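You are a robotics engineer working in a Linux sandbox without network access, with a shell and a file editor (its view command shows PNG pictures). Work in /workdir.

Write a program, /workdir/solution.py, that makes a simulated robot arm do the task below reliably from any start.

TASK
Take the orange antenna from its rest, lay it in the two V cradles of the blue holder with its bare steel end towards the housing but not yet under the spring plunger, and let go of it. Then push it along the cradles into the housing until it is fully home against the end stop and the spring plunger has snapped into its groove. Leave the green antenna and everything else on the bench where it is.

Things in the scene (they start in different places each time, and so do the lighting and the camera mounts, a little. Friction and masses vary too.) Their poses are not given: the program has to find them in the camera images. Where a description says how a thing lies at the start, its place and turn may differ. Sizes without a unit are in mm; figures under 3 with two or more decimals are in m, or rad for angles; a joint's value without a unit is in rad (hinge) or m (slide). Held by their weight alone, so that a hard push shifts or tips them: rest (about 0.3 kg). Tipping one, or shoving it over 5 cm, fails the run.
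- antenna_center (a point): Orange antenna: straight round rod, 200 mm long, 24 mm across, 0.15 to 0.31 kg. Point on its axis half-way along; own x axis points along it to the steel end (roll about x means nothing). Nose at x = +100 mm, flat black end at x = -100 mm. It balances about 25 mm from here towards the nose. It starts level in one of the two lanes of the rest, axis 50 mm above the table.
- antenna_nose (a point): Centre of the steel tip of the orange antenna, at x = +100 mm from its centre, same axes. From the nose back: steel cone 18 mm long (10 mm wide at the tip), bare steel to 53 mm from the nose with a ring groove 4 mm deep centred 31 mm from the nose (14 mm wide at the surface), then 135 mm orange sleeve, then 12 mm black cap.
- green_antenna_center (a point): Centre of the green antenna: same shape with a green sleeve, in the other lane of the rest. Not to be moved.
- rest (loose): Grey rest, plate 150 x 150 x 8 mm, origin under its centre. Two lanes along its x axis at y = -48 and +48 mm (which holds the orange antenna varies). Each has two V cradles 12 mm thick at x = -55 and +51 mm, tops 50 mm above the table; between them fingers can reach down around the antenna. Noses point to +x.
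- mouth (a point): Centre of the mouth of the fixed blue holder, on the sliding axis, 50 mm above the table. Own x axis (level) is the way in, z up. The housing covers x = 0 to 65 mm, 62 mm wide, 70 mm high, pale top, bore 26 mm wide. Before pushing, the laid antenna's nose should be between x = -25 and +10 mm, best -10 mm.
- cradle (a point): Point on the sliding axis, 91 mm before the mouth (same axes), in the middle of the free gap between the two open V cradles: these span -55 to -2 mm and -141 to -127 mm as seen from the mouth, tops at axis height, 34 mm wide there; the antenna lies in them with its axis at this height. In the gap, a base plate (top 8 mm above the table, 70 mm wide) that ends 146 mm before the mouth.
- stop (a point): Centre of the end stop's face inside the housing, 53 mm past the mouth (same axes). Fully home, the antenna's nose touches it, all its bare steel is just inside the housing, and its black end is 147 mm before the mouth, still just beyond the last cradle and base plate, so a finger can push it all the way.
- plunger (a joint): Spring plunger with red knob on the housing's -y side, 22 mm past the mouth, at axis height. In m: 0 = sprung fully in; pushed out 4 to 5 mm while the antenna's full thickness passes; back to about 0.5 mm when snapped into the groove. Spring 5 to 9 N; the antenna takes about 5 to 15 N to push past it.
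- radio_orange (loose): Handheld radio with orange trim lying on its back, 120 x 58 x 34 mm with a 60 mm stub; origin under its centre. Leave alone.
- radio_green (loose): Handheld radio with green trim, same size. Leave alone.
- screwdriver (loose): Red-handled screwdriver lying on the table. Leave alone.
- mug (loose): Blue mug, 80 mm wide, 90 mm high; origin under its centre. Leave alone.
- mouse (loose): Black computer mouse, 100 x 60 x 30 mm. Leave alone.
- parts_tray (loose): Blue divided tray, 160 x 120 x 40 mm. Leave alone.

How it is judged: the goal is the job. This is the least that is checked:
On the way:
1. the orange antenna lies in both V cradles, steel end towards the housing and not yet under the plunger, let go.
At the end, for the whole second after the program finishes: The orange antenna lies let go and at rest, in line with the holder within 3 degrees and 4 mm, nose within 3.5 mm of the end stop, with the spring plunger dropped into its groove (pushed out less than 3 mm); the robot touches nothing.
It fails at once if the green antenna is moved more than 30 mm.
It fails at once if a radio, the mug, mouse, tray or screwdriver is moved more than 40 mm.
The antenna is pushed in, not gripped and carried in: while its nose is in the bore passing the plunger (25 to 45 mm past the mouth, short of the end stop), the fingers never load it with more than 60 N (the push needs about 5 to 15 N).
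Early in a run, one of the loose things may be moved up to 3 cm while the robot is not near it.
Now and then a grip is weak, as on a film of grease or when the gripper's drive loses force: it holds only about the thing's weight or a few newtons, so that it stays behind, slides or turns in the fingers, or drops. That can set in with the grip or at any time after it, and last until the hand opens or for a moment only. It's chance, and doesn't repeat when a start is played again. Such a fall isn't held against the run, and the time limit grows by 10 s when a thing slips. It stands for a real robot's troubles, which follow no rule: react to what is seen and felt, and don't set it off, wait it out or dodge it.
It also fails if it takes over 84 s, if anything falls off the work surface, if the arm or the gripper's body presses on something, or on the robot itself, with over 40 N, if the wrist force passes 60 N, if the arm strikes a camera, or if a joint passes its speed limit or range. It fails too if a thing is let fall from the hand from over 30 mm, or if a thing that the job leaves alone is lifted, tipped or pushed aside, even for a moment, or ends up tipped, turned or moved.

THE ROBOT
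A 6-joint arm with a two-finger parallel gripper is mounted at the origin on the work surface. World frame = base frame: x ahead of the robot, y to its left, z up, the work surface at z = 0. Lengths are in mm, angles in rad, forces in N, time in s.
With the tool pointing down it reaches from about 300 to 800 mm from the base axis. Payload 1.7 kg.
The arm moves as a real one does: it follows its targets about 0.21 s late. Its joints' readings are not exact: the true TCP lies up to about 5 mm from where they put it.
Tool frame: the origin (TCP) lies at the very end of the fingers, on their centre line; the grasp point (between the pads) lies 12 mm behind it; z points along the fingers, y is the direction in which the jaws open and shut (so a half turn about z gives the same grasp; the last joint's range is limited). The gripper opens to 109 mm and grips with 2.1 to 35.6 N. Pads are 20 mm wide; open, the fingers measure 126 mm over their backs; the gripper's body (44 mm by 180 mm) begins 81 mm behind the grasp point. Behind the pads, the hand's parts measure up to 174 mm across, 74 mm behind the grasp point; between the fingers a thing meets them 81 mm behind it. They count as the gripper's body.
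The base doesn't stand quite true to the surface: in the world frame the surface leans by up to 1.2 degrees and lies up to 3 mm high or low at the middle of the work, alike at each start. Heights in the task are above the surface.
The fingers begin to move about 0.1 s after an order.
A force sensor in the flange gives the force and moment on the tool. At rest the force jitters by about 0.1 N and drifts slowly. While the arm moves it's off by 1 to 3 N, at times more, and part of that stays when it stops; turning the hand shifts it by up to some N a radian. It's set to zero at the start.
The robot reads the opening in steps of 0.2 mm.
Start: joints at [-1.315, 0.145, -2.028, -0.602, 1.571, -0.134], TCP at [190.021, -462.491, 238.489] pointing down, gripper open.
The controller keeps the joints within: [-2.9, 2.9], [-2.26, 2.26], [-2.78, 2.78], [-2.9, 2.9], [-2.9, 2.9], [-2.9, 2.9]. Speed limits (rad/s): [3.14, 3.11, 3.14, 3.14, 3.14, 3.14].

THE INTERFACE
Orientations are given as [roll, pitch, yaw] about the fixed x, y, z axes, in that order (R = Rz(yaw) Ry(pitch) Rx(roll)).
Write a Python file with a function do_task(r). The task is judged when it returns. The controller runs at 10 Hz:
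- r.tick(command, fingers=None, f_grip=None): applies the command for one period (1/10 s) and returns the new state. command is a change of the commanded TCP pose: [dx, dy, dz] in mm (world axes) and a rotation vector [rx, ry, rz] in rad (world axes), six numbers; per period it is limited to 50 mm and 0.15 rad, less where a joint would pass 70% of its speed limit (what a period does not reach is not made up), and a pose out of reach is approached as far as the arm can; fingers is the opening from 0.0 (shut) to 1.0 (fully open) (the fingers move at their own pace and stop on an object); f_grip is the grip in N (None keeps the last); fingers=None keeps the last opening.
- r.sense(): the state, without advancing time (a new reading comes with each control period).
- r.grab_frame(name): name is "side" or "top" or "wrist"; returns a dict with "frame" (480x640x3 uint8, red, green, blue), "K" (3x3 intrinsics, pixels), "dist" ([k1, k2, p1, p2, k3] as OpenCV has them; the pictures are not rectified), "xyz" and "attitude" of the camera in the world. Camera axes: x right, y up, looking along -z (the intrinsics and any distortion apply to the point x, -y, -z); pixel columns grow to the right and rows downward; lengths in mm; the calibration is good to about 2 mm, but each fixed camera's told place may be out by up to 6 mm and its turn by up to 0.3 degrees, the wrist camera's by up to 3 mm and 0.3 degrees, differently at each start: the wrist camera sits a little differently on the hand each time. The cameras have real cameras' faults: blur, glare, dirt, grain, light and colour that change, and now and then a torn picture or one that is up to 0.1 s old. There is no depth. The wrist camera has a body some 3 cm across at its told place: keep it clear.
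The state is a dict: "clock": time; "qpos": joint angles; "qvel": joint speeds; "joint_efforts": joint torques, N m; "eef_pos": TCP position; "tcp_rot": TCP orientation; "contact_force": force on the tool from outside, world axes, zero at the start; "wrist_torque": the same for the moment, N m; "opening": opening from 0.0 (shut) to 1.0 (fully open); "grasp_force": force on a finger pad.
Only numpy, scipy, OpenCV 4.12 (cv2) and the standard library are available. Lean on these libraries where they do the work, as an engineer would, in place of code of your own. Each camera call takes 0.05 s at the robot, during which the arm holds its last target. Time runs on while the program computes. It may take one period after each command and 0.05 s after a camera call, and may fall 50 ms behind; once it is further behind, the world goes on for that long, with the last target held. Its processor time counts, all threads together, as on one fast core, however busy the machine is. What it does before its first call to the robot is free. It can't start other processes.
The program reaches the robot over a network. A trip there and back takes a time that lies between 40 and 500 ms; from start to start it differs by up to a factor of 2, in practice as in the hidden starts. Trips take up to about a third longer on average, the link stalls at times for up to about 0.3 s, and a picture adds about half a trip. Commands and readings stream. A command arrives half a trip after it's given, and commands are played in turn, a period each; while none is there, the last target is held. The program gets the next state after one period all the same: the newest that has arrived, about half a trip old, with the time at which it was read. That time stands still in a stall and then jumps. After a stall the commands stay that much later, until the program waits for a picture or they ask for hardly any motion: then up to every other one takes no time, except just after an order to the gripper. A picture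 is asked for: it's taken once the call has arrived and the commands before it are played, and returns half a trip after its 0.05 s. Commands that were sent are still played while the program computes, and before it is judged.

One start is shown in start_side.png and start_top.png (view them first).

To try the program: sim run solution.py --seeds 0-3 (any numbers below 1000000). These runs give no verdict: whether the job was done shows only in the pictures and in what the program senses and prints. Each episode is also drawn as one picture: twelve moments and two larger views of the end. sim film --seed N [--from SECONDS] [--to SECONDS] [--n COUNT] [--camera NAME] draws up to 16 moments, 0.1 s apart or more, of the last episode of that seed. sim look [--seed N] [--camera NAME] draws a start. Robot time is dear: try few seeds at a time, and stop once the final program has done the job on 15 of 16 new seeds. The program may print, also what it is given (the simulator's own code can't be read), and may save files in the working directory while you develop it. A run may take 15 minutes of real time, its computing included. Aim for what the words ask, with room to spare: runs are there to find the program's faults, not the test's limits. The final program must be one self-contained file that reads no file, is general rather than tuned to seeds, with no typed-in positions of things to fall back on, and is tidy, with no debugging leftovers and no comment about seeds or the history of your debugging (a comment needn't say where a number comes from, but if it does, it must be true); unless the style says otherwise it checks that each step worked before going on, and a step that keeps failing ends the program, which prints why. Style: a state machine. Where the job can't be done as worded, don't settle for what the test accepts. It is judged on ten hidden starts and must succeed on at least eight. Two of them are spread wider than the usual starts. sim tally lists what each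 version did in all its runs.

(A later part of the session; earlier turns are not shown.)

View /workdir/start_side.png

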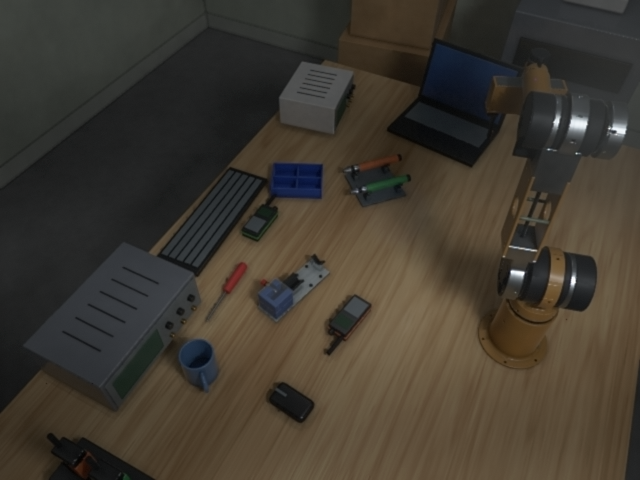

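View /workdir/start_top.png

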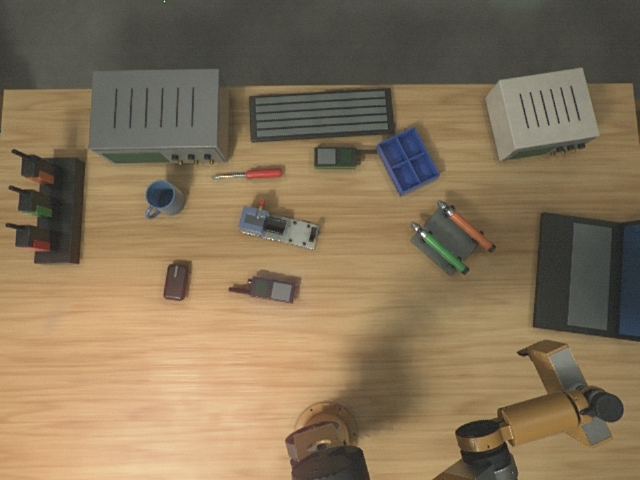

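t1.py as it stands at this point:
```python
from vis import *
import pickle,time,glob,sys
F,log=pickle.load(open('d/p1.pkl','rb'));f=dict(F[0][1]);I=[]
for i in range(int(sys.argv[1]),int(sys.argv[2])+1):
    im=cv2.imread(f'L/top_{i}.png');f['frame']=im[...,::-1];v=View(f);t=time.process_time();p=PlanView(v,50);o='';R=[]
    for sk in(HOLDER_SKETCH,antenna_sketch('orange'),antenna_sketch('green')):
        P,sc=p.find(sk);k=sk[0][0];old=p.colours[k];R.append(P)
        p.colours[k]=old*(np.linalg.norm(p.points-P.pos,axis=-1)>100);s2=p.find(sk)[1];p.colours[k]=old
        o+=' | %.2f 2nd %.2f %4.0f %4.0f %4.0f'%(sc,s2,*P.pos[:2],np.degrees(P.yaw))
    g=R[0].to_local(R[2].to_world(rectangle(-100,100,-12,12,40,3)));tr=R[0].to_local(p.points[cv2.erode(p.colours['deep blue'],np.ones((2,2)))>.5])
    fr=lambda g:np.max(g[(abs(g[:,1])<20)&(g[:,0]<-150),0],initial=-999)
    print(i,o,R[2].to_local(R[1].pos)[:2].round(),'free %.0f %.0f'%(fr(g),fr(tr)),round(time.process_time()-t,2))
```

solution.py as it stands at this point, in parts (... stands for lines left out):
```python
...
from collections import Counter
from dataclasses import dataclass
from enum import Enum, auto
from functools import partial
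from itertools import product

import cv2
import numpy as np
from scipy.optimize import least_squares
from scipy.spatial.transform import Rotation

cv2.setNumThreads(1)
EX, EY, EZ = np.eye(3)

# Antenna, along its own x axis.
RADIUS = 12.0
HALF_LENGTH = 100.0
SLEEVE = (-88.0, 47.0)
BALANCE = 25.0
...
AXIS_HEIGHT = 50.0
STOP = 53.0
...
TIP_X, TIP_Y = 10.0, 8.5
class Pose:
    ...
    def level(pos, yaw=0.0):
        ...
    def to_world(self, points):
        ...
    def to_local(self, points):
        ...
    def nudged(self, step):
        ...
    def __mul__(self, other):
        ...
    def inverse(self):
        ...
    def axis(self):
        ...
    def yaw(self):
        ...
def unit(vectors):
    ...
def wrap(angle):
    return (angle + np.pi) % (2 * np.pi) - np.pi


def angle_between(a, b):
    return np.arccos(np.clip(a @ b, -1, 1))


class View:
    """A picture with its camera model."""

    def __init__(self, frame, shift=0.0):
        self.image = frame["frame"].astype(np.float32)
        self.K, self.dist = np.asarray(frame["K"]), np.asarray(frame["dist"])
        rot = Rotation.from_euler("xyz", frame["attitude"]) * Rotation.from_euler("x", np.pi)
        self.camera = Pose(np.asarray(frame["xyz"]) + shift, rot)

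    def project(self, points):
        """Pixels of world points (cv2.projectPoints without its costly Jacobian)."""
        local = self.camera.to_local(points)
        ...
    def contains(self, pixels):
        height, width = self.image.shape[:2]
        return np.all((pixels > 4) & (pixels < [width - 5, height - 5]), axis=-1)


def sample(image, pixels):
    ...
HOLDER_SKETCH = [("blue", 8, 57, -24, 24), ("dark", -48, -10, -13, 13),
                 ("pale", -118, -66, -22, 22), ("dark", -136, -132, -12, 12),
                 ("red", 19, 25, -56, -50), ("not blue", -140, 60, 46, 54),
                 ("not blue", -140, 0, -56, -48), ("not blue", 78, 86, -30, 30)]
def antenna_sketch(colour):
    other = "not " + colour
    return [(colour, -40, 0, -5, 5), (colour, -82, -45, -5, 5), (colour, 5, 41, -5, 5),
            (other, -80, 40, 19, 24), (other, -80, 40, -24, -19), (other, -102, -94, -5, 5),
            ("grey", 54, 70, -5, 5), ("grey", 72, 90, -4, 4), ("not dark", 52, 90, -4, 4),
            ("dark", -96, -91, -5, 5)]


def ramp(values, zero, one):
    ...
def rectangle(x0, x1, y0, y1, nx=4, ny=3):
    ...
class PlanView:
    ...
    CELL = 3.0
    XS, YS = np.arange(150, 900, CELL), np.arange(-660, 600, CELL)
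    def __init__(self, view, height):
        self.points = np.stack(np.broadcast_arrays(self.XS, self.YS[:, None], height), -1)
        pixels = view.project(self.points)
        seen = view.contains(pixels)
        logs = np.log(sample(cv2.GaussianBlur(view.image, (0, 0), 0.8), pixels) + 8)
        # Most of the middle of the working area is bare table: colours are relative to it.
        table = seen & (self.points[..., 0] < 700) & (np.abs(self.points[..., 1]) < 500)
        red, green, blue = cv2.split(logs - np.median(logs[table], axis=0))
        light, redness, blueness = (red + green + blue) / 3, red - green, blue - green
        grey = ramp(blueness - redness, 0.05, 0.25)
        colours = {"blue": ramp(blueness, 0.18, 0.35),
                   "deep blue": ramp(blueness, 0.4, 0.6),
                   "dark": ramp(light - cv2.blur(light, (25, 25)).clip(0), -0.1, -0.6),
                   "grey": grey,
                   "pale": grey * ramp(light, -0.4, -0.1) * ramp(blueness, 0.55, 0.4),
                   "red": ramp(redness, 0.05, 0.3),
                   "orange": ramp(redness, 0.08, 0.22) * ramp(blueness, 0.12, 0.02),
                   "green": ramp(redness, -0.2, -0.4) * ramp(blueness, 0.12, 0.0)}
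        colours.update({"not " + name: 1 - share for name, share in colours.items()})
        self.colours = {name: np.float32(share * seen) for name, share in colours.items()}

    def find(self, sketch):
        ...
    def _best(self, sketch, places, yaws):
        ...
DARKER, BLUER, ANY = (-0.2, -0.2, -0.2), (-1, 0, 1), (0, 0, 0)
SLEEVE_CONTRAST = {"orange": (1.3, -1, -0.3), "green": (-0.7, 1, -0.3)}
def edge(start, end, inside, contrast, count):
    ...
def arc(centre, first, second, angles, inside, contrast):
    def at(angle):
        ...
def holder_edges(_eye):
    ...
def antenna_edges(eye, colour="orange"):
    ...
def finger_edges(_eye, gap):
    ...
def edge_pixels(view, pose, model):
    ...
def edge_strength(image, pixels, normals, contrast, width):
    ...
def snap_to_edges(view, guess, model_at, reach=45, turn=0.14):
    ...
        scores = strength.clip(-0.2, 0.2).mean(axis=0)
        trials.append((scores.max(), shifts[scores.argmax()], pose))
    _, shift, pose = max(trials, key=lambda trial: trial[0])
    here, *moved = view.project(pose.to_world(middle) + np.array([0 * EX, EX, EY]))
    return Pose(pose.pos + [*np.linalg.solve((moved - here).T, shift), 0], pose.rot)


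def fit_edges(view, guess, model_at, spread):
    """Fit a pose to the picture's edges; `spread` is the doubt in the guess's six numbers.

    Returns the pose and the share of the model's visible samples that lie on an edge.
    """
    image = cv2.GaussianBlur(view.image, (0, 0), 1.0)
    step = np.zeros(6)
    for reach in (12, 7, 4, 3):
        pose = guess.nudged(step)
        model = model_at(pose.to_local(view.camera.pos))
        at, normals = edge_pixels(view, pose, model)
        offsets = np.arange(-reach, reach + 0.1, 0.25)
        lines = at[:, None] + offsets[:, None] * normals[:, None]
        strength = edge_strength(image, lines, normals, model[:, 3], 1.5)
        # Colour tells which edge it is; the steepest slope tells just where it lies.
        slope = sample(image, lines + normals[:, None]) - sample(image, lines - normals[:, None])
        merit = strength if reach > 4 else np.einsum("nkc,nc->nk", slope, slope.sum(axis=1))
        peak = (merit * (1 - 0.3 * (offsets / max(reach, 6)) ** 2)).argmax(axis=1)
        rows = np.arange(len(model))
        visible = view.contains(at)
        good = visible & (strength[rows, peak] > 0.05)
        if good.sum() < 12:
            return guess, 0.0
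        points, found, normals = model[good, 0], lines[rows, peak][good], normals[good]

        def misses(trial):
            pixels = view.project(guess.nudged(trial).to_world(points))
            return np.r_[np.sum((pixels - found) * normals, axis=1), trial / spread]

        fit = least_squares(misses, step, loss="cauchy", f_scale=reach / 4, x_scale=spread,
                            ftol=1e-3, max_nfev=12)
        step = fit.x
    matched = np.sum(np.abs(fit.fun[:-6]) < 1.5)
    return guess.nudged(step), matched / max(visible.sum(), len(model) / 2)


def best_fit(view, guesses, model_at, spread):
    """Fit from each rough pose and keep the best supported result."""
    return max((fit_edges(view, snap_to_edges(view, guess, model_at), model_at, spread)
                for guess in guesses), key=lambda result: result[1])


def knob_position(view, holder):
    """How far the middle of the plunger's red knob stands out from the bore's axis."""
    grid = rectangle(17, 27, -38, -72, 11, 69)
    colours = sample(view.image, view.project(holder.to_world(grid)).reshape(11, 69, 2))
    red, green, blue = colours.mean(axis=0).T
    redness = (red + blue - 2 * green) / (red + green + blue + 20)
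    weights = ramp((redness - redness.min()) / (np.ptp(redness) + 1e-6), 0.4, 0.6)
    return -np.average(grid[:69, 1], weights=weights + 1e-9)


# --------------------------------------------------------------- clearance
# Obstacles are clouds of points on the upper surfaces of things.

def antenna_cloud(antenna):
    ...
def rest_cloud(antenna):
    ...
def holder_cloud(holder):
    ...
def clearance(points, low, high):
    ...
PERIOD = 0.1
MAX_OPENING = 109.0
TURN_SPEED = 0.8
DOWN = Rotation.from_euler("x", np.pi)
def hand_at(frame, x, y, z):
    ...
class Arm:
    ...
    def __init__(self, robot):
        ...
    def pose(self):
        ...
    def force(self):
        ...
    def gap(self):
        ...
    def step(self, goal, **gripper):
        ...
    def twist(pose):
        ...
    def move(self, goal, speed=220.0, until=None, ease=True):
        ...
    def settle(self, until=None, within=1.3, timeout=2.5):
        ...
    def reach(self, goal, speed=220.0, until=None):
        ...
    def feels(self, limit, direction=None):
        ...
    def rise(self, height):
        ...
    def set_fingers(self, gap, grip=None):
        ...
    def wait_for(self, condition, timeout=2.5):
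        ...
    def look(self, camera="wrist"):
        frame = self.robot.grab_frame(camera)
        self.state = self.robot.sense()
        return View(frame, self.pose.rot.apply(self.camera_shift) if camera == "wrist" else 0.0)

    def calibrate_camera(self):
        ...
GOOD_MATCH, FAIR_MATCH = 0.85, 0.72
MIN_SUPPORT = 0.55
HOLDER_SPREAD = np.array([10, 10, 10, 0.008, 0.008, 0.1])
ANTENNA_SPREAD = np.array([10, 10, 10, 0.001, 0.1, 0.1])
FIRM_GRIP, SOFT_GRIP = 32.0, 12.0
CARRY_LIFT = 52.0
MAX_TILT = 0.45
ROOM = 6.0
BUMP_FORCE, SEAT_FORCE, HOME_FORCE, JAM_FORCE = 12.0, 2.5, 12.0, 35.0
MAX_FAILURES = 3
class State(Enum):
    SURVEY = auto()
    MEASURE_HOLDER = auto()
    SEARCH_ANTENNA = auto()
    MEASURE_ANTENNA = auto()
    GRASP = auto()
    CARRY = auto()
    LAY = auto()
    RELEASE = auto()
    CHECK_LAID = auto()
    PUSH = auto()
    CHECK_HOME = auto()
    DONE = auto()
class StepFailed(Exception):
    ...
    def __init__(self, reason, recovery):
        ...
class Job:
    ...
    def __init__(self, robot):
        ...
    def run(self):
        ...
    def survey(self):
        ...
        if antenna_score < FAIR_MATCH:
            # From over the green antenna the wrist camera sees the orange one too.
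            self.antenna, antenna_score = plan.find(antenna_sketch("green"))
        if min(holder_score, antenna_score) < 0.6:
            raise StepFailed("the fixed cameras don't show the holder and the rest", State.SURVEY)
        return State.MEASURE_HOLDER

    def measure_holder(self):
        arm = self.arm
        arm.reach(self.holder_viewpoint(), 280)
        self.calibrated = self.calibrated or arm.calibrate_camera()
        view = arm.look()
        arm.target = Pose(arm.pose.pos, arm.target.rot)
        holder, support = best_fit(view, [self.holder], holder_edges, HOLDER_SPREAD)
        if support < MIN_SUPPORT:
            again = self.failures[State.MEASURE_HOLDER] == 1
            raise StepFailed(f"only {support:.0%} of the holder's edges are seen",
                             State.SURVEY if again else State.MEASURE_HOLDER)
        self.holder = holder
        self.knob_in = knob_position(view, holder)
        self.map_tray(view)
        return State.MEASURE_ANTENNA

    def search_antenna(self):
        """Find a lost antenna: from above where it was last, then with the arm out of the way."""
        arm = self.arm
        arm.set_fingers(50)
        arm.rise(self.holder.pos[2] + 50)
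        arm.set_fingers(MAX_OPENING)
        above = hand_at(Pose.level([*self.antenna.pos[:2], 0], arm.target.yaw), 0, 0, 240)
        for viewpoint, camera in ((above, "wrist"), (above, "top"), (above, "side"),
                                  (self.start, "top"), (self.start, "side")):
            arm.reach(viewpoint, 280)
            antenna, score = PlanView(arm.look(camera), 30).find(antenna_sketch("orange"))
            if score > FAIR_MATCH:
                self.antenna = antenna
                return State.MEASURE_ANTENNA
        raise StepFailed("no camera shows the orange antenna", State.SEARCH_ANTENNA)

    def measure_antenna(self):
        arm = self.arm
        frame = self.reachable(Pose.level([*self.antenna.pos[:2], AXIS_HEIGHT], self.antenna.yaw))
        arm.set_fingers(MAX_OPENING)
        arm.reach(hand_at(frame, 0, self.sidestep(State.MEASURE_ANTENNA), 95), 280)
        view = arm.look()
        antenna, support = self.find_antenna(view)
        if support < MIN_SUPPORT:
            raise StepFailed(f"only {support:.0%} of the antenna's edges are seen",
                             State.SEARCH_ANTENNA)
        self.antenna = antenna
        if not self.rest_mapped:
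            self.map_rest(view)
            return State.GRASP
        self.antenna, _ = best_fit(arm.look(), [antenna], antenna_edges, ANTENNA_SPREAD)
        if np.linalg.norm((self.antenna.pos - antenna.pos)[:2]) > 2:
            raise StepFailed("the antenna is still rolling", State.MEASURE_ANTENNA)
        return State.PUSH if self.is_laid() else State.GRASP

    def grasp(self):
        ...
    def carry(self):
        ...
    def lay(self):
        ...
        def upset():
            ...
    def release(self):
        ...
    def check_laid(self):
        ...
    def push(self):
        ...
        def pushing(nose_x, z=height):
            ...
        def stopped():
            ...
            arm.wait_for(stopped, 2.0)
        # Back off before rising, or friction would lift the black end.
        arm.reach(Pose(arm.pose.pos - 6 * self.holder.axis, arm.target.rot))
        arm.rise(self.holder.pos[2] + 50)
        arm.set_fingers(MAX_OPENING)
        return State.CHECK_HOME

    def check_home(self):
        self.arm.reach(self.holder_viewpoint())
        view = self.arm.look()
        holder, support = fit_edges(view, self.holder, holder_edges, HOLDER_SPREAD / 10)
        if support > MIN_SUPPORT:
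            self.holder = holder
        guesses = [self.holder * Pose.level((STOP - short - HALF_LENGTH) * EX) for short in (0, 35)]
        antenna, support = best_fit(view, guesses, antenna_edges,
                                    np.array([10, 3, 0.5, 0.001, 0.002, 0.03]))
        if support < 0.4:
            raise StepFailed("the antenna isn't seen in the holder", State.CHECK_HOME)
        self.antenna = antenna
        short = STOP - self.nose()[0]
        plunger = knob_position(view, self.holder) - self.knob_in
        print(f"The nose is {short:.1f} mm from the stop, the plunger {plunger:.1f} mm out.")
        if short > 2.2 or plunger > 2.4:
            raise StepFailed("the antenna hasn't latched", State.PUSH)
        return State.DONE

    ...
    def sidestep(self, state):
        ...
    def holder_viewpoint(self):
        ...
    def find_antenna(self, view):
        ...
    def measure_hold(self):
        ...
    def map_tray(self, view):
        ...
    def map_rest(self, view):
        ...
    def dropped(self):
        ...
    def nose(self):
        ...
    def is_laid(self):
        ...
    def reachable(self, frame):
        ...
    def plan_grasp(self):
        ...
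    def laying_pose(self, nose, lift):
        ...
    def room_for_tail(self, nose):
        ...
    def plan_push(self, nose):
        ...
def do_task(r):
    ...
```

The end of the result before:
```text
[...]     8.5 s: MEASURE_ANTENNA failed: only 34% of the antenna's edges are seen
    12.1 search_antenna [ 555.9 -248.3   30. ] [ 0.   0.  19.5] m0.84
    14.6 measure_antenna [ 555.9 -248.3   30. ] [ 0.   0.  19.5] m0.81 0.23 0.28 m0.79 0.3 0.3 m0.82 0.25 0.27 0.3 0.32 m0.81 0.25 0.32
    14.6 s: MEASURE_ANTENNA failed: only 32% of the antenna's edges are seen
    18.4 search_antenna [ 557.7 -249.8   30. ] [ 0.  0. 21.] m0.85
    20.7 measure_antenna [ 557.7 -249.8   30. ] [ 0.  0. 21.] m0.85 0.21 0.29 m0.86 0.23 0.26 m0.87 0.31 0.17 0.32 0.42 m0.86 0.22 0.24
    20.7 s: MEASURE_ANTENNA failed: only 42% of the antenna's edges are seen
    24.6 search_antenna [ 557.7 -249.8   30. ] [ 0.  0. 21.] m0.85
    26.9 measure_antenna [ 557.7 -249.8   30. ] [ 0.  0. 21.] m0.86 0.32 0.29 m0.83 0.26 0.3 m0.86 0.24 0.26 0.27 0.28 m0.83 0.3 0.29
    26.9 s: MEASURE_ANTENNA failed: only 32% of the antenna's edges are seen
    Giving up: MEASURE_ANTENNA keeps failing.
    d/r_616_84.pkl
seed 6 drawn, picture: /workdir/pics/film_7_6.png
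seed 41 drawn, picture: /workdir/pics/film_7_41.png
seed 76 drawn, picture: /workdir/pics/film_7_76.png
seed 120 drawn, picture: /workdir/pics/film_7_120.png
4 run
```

```bash
cd /workdir; cat > crop.py <<'E'
import pickle,sys,numpy as np,cv2
I=[]
for a in sys.argv[1:]:
    n,i=a.split(':');log,fr,fits,_=pickle.load(open(f'd/r_{n}.pkl','rb'));i=int(i)%len(fr)
    im=cv2.resize(fr[i][2]['frame'][...,::-1],None,fx=2,fy=2,interpolation=2)
    for x in sorted([x for x in fits if x[0]==i],key=lambda x:-x[1])[:1]:
        for p in x[2]:cv2.circle(im,(int(2*p[0]+1),int(2*p[1]+1)),1,(0,255,255),-1)
    I.append(im[:,420:900])
while len(I)%4:I.append(I[0]*0)
cv2.imwrite('m.png',np.vstack([np.hstack(I[k:k+4]) for k in range(0,len(I),4)]))
E
python3 crop.py 616_84:2 616_84:3 599_83:4 599_83:5 584_264:3 660_62:5 660_62:6 660_62:-1
```

View /workdir/m.png

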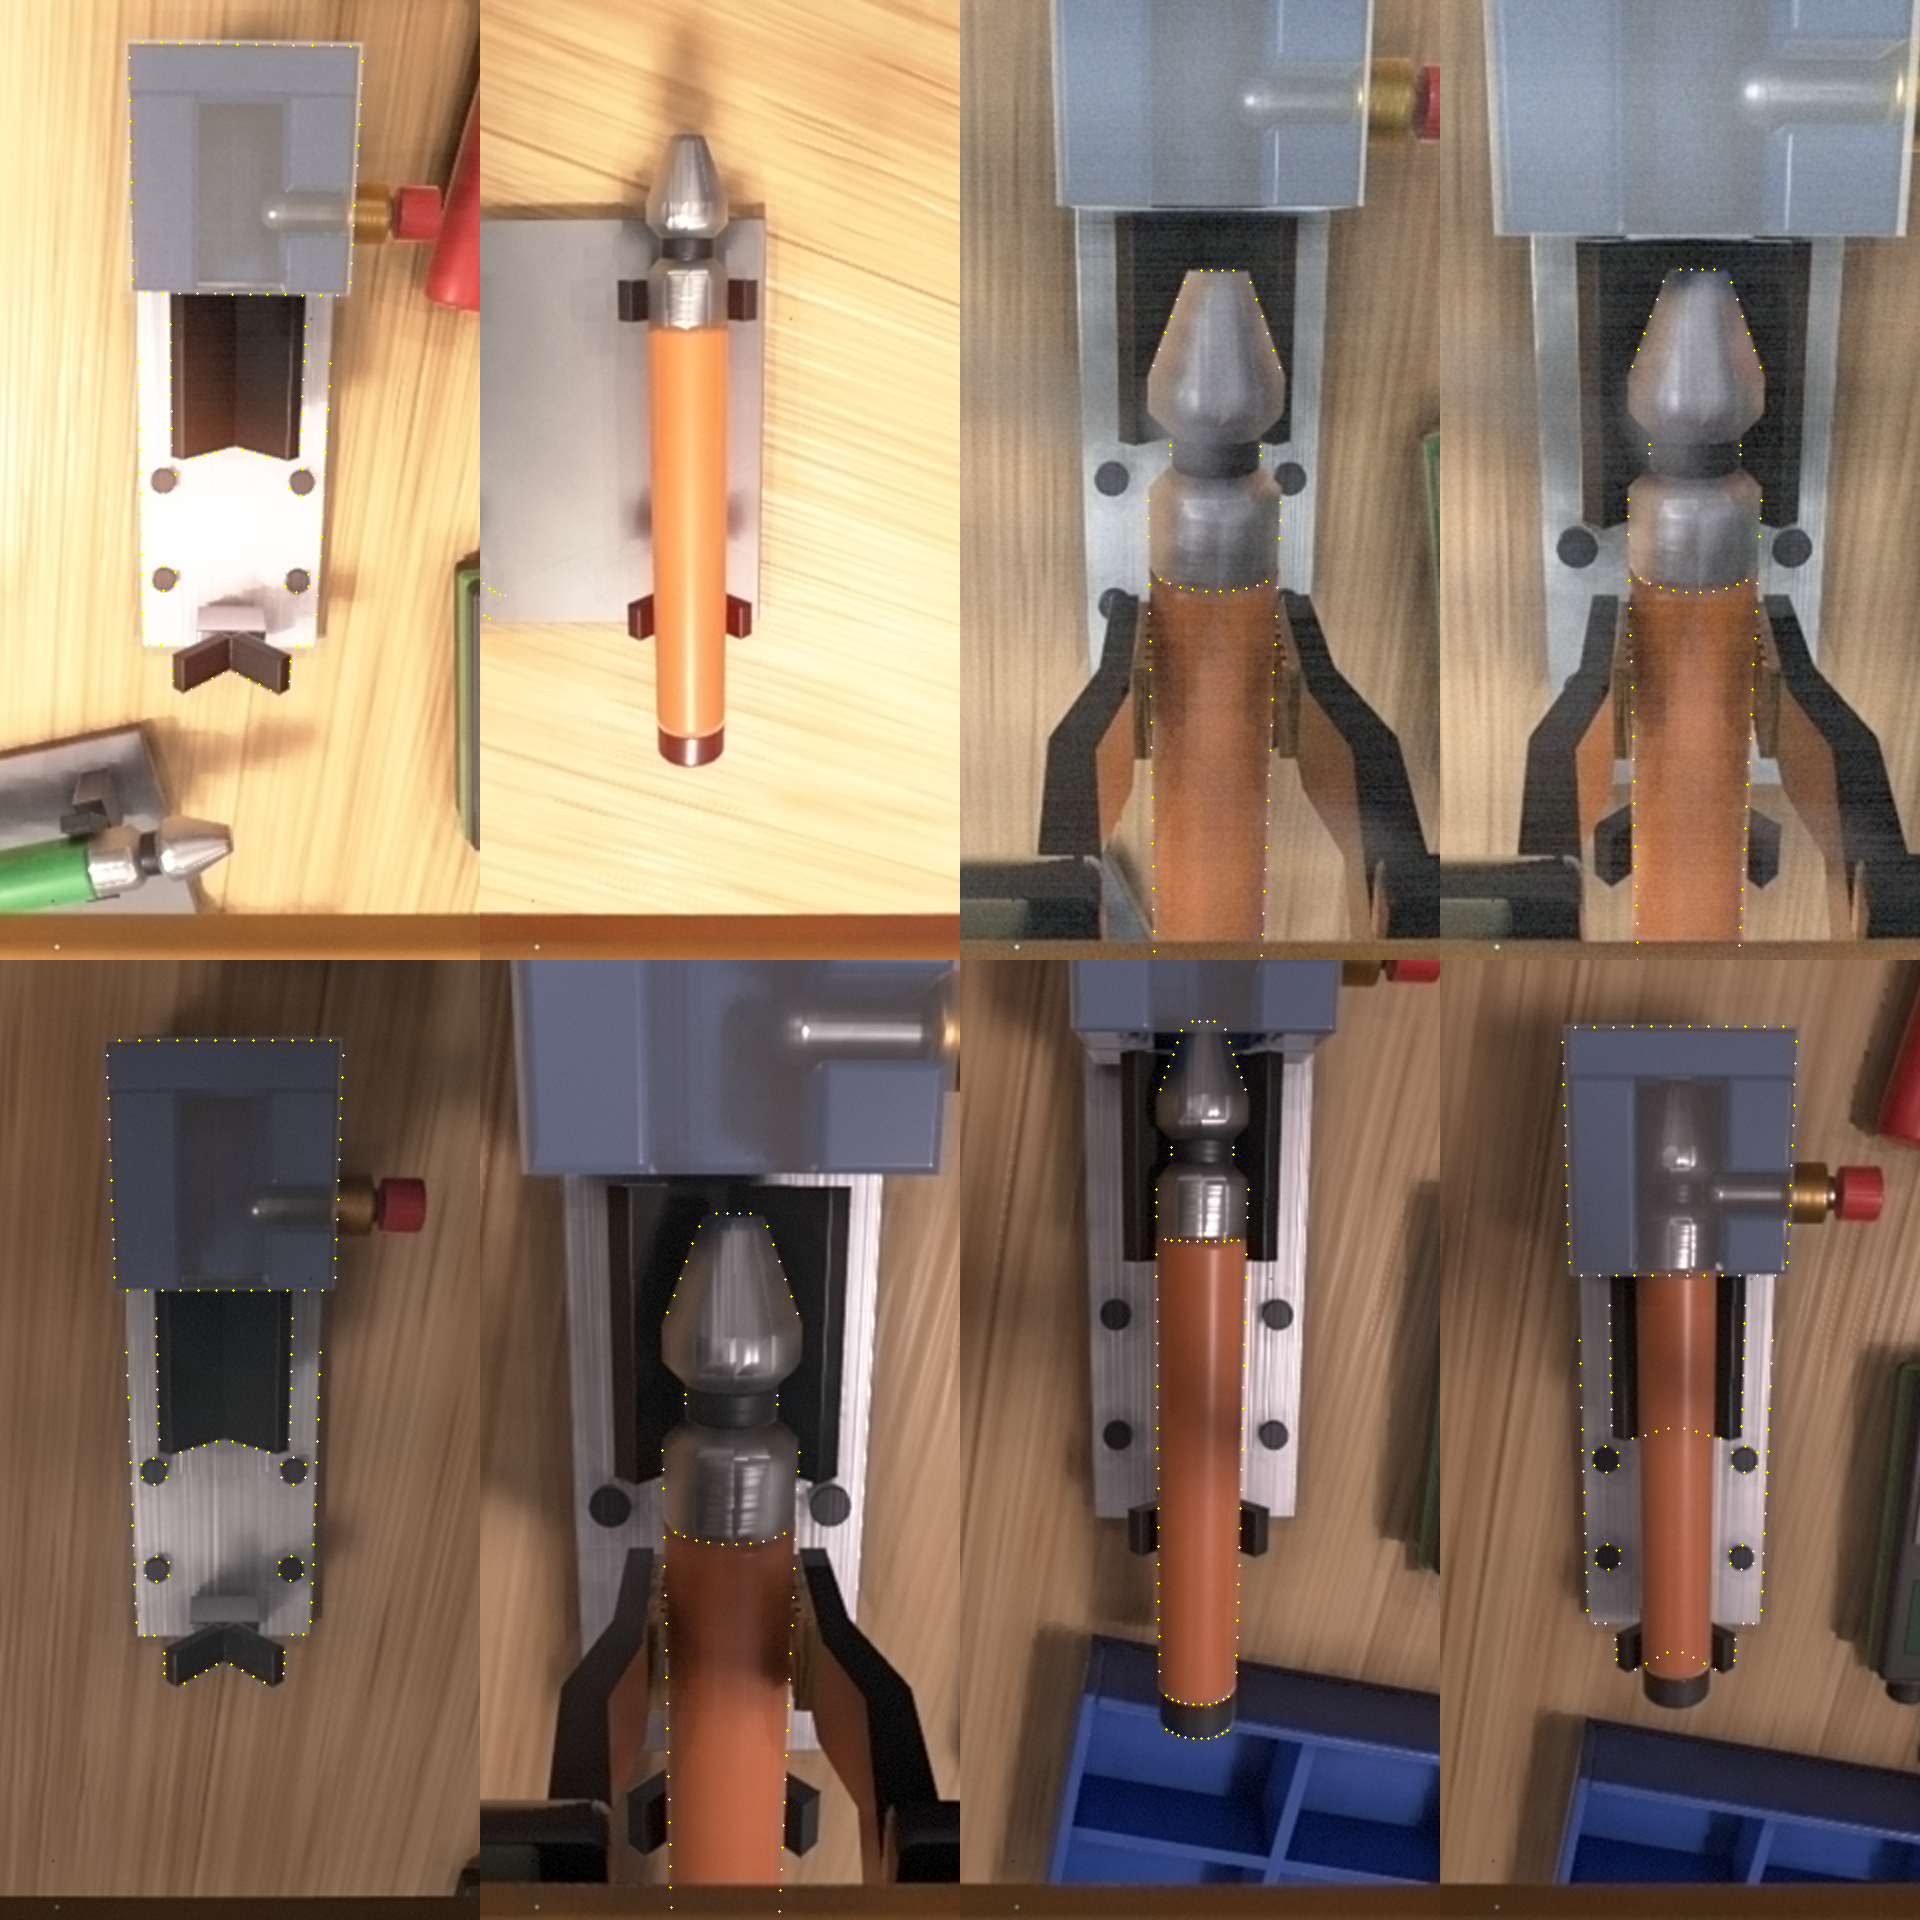

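```bash
cd /workdir; cat > off.py <<'E'
from solution import *
import pickle,glob
np.set_printoptions(precision=1,suppress=True,linewidth=200)
def ps(P): return None if P is None else f"{P.pos} {P.rot.as_euler('xyz',degrees=True)}"
def load(n):
    log,fr,fits,(hp,hq)=pickle.load(open(n,'rb'));V=[]
    for tag,c,f,s,sh in fr:
        T=Pose(s['eef_pos'],Rotation.from_euler('xyz',s['tcp_rot']));V.append((tag,View(f,T.rot.apply(sh) if c=='wrist' else 0),T))
    return V,Pose(hp,Rotation.from_quat(hq)),fits,log
E
python3 -c "
from off import *
I=[]
for n,i in(('616_84',3),('584_264',4)):
  V,H,fits,_=load(f'd/r_{n}.pkl');v=V[i][1];p=PlanView(v,50);P,s=p.find(antenna_sketch('orange'));print(ps(P),s)
  im=v.image[...,::-1].astype('u1').copy()
  for q in v.project(P.to_world(antenna_edges(P.to_local(v.camera.pos))[:,0])):cv2.circle(im,(int(q[0]),int(q[1])),1,(255,0,0),-1)
  I.append(np.hstack([im,cv2.resize((255*cv2.merge([p.colours[k] for k in('grey','dark','orange')])).astype('u1')[60:220,40:200],(480,480))]))
cv2.imwrite('m.png',np.vstack(I))"
```

View /workdir/m.png

```text
[ 467.1 -179.6   50. ] [  0.    0.  -25.5] 0.8684379720984221
[ 446.4 -246.1   50. ] [ 0.  0. 48.] 0.8131954257837353
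```

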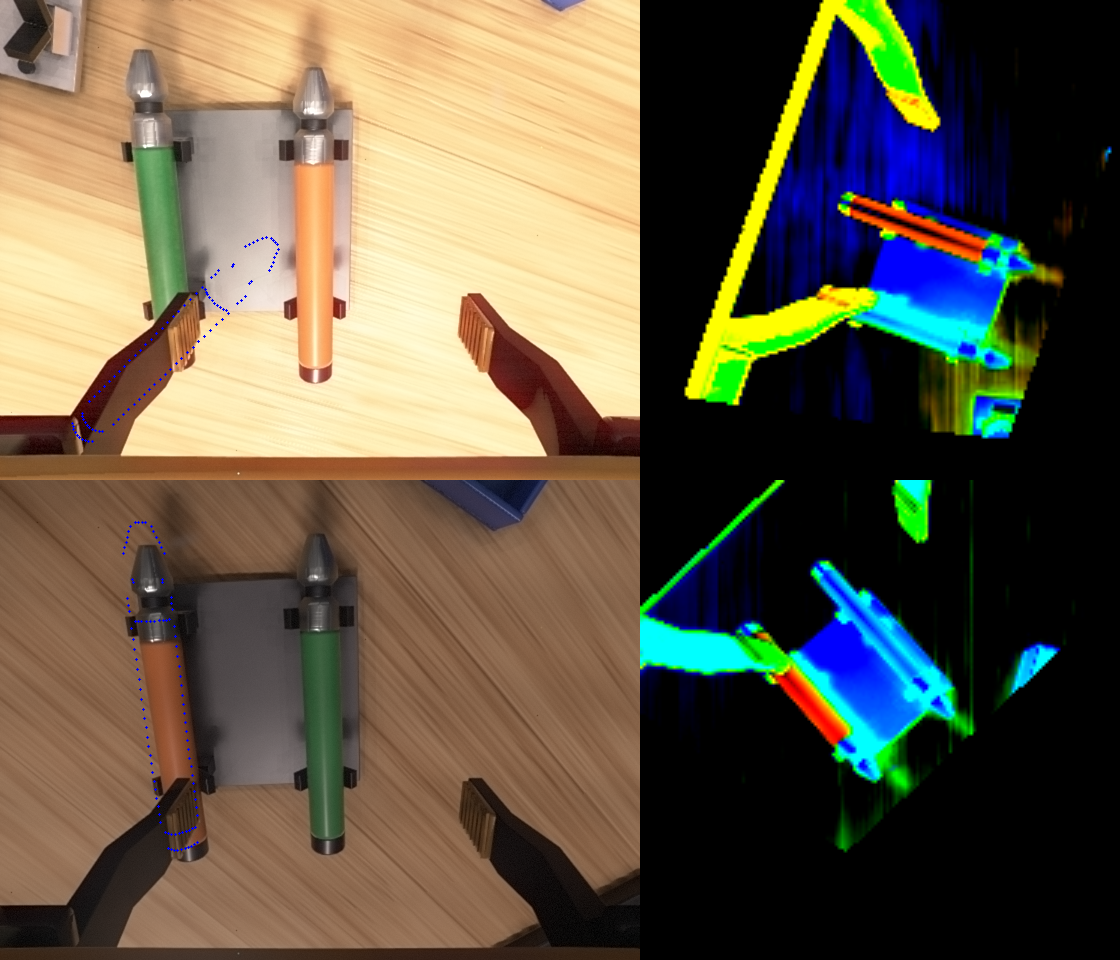

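```bash
cd /workdir; python3 - <<'E'
def rep(s,a,b):
    assert s.count(a)==1,(s.count(a),a);return s.replace(a,b)
s=open('vis.py').read()
s=rep(s,'''class View:
    """A picture with its camera model."""

    def __init__(self, frame, shift=0.0):
        self.image = frame["frame"].astype(np.float32)
''','''# The part of a wrist picture that the open hand covers, in pixels, with a margin.
HAND_OUTLINE = np.int32([(0, 410), (70, 375), (160, 282), (212, 282), (212, 355), (145, 448),
                         (515, 448), (445, 355), (445, 282), (500, 282), (595, 375), (640, 410),
                         (640, 480), (0, 480)])


class View:
    """A picture with its camera model."""

    def __init__(self, frame, shift=0.0, covered=None):
        self.image = frame["frame"].astype(np.float32)
        self.usable = np.zeros(self.image.shape[:2], np.uint8)
        self.usable[4:-4, 4:-4] = 1
        if covered is not None:
            cv2.fillPoly(self.usable, [covered], 0)
''')
s=rep(s,'''        height, width = self.image.shape[:2]
        return np.all((pixels > 4) & (pixels < [width - 5, height - 5]), axis=-1)
''','''        return sample(self.usable, pixels) > 0
''')
s=rep(s,"visible = view.contains(at)","visible = view.contains(at[None])[0]")
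s=rep(s,"(colour, -40, 0, -5, 5), (colour, -82, -45, -5, 5), (colour, 5, 41, -5, 5)","(colour, -40, 0, -7, 7), (colour, -82, -45, -7, 7), (colour, 5, 41, -7, 7)")
s=rep(s,'''        colours.update({"not "''','''        for sleeve in ("orange", "green"):      # fill in the highlight along a sleeve
            colours[sleeve] = cv2.morphologyEx(colours[sleeve] * ramp(light, -1.1, -0.8),
                                               cv2.MORPH_CLOSE, np.ones((3, 3)))
        colours.update({"not "''')
s=rep(s,'''            return np.r_[np.sum((pixels - found) * normals, axis=1), trial / spread]

        fit = least_squares(misses, step, loss="cauchy", f_scale=reach / 4, x_scale=spread,
''','''            return np.r_[np.sum((pixels - found) * normals, axis=1), trial / spread]

        fit = least_squares(misses, step, loss=edge_loss, f_scale=reach / 4, x_scale=spread,
''')
s=rep(s,'''def fit_edges(''','''def edge_loss(squares):
    """Cauchy loss for the edge misses; plain squares for the six terms that tie to the guess."""
    loss = np.array([np.log1p(squares), 1 / (1 + squares), np.zeros_like(squares)])
    loss[0, -6:], loss[1, -6:] = squares[-6:], 1
    return loss


def fit_edges(''')
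open('vis.py','w').write(s)
s=open('ctl.py').read()
a=s.index('def knob_position');b=s.index('# ------')
s=s[:a]+'''def knob_position(view, holder):
    """How far from the bore's axis the plunger's red knob begins."""
    grid = rectangle(20, 24, -36, -58, 9, 89).reshape(9, 89, 3)
    red, green, blue = sample(view.image, view.project(holder.to_world(grid))).mean(axis=0).T
    redness = gaussian_filter1d(red + blue - 2 * green, 2)
    return -grid[0, np.argmax(redness > (redness[:20].mean() + redness.max()) / 2), 1]


'''+s[b:]
s=rep(s,'''        return View(frame, self.pose.rot.apply(self.camera_shift) if camera == "wrist" else 0.0)
''','''        if camera != "wrist":
            return View(frame)
        return View(frame, self.pose.rot.apply(self.camera_shift), HAND_OUTLINE)
''')
open('ctl.py','w').write(s)
E
sed -i 's/^from scipy.optimize/from scipy.ndimage import gaussian_filter1d\nfrom scipy.optimize/' vis.py; cat vis.py ctl.py > solution.py
sed -i "s/View(f,T.rot.apply(sh) if c=='wrist' else 0)/View(f,T.rot.apply(sh),HAND_OUTLINE) if c=='wrist' else View(f)/" off.py
cat > t4.py <<'E'
from off import *
for n in sorted(glob.glob('d/r_*')):
  V,H,fits,_=load(n);print(n);k=0
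  for tag,v,T in V:
    if tag in('measure_holder','check_home'):print(' knob',knob_position(v,H))
    if tag in('measure_antenna','search_antenna'):
        P,s=PlanView(v,50).find(antenna_sketch('orange'));A,q=best_fit(v,[P],antenna_edges,ANTENNA_SPREAD);print(' ',tag,ps(P),round(s,2),ps(A),round(q,2))
    if tag=='lay' and k<2:
        k+=1;o=''
        for dz,t in((0,0),(4,0),(0,-6),(0,6),(0,-12),(0,12)):
            g=T*Pose(np.r_[0,0,-14.+dz],DOWN*Rotation.from_euler('y',t,degrees=True))*Pose.level(-25*EX)
            A,q=fit_edges(v,g,antenna_edges,np.r_[5,.5,.2,.001,.002,.02]);B,q2=fit_edges(v,g,antenna_edges,np.r_[10,1,1,.001,.03,.03]);B=T.inverse()*B
            o+=' | %.2f %.2f z%.0f p%.1f'%(q,q2,B.to_world(25*EX)[2],np.degrees(B.axis[2]))
        print(o)
E
python3 t4.py;  python3 t1.py 1 130 | awk '$3<0.85||$10<0.85||$12>0.75'
```

```text
d/r_584_264.pkl
 knob 46.75
  measure_antenna [ 440.8 -262.8   50. ] [ 0.  0. 54.] 0.59 [ 440.7 -256.8   48.2] [ 0.  -1.5 48.3] 0.91
 | 0.77 0.85 z-13 p-0.1 | 0.65 0.79 z-11 p-1.7 | 0.72 0.77 z-12 p-3.5 | 0.62 0.73 z-15 p4.0 | 0.58 0.77 z-11 p-6.7 | 0.53 0.67 z-17 p7.3
 | 0.77 0.78 z-14 p-0.6 | 0.66 0.79 z-12 p-2.7 | 0.63 0.79 z-12 p-4.0 | 0.57 0.70 z-16 p3.4 | 0.52 0.80 z-11 p-7.1 | 0.48 0.62 z-17 p6.8
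 knob 47.5
d/r_599_83.pkl
 knob 46.5
  measure_antenna [ 560.1 -270.4   50. ] [ 0.   0.  25.5] 0.82 [ 563.1 -268.4   48.3] [ 0.  -0.6 25.2] 0.91
 | 0.70 0.80 z-13 p0.1 | 0.69 0.79 z-11 p-1.8 | 0.58 0.76 z-12 p-3.2 | 0.57 0.64 z-15 p3.8 | 0.52 0.78 z-10 p-6.5 | 0.52 0.62 z-17 p6.5
 | 0.68 0.68 z-14 p-0.2 | 0.69 0.81 z-12 p-2.4 | 0.49 0.77 z-12 p-3.3 | 0.59 0.73 z-16 p3.0 | 0.47 0.80 z-10 p-6.7 | 0.41 0.59 z-18 p6.3
d/r_608_256.pkl
 knob 46.75
  measure_antenna [ 522.5 -371.4   50. ] [ 0.  0. 39.] 0.96 [ 526.4 -369.2   44.2] [-0.   0.8 38.4] 0.88
 | 0.80 0.93 z-15 p-2.1 | 0.69 0.92 z-14 p-4.0 | 0.94 0.94 z-14 p-5.0 | 0.59 0.92 z-17 p0.5 | 0.58 0.89 z-13 p-8.6 | 0.48 0.60 z-18 p5.3
 | 0.75 0.85 z-15 p-2.3 | 0.53 0.87 z-14 p-4.6 | 0.85 0.85 z-14 p-5.4 | 0.50 0.85 z-17 p0.7 | 0.64 0.80 z-12 p-9.0 | 0.41 0.67 z-19 p4.9
 knob 47.5
d/r_616_84.pkl
 knob 47.0
  measure_antenna [ 564.7 -246.8   50. ] [ 0.  0. 21.] 0.88 [ 567.4 -245.2   46.7] [-0.  -0.6 19.7] 0.79
  search_antenna [ 563.9 -245.3   50. ] [ 0.   0.  19.5] 0.87 [ 568.  -245.4   48.2] [-0.  -1.8 19.6] 0.83
  measure_antenna [ 564.7 -246.8   50. ] [ 0.  0. 21.] 0.86 [ 567.9 -245.1   47.5] [-0.  -0.6 19.8] 0.68
  search_antenna [ 562.9 -245.3   50. ] [ 0.   0.  19.5] 0.88 [ 568.2 -245.4   47.5] [-0.  -1.2 19.7] 0.82
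  measure_antenna [ 564.7 -246.8   50. ] [ 0.  0. 21.] 0.88 [ 567.8 -245.2   48.5] [-0.  -1.7 19.6] 0.75
  search_antenna [ 562.9 -245.3   50. ] [ 0.   0.  19.5] 0.88 [ 568.1 -245.4   47.6] [-0.  -1.1 19.7] 0.78
  measure_antenna [ 564.7 -246.8   50. ] [ 0.  0. 21.] 0.87 [ 567.9 -245.1   47.4] [-0.  -0.6 19.8] 0.74
d/r_660_62.pkl
 knob 48.0
  measure_antenna [ 462.1 -321.9   50. ] [ 0.  0. 45.] 0.97 [ 464.1 -318.5   46.8] [ 0.  -0.6 46.1] 0.78
 | 0.74 0.79 z-14 p-0.5 | 0.63 0.82 z-12 p-2.7 | 0.70 0.76 z-13 p-4.3 | 0.52 0.73 z-16 p2.3 | 0.55 0.69 z-12 p-7.9 | 0.43 0.60 z-17 p6.5
 | 0.65 0.76 z-15 p-1.4 | 0.60 0.76 z-13 p-3.6 | 0.67 0.76 z-13 p-4.6 | 0.52 0.68 z-16 p2.1 | 0.58 0.66 z-12 p-8.0 | 0.41 0.55 z-17 p6.7
 knob 48.5
11  | 0.92 2nd 0.52  619  182   82 | 0.50 2nd 0.00  682  177  124 | 0.82 2nd 0.00  447 -466 -141 [-587. -352.] free -592 -999 0.39
17  | 0.98 2nd 0.57  623  145   84 | 0.77 2nd 0.62  371 -330   30 | 0.99 2nd 0.57  410 -419   30 [11. 97.] free -999 -999 0.45
41  | 0.78 2nd 0.55  681   66   99 | 0.98 2nd 0.00  467 -318   45 | 0.98 2nd 0.00  537 -385   44 [-4. 97.] free -999 -234 0.38
60  | 0.99 2nd 0.57  530  175  105 | 0.83 2nd 0.49  408 -355   33 | 0.92 2nd 0.00  467 -431   33 [-8. 96.] free -999 -416 0.4
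76  | 0.97 2nd 0.58  607  281   98 | 0.55 2nd 0.51  464 -233 -122 | 0.93 2nd 0.48  515 -315   46 [25. 94.] free -999 -478 0.44
110  | 0.98 2nd 0.58  475  196   95 | 0.91 2nd 0.76  400 -342   36 | 0.95 2nd 0.59  345 -264   38 [ -4. -96.] free -999 -999 0.46
```

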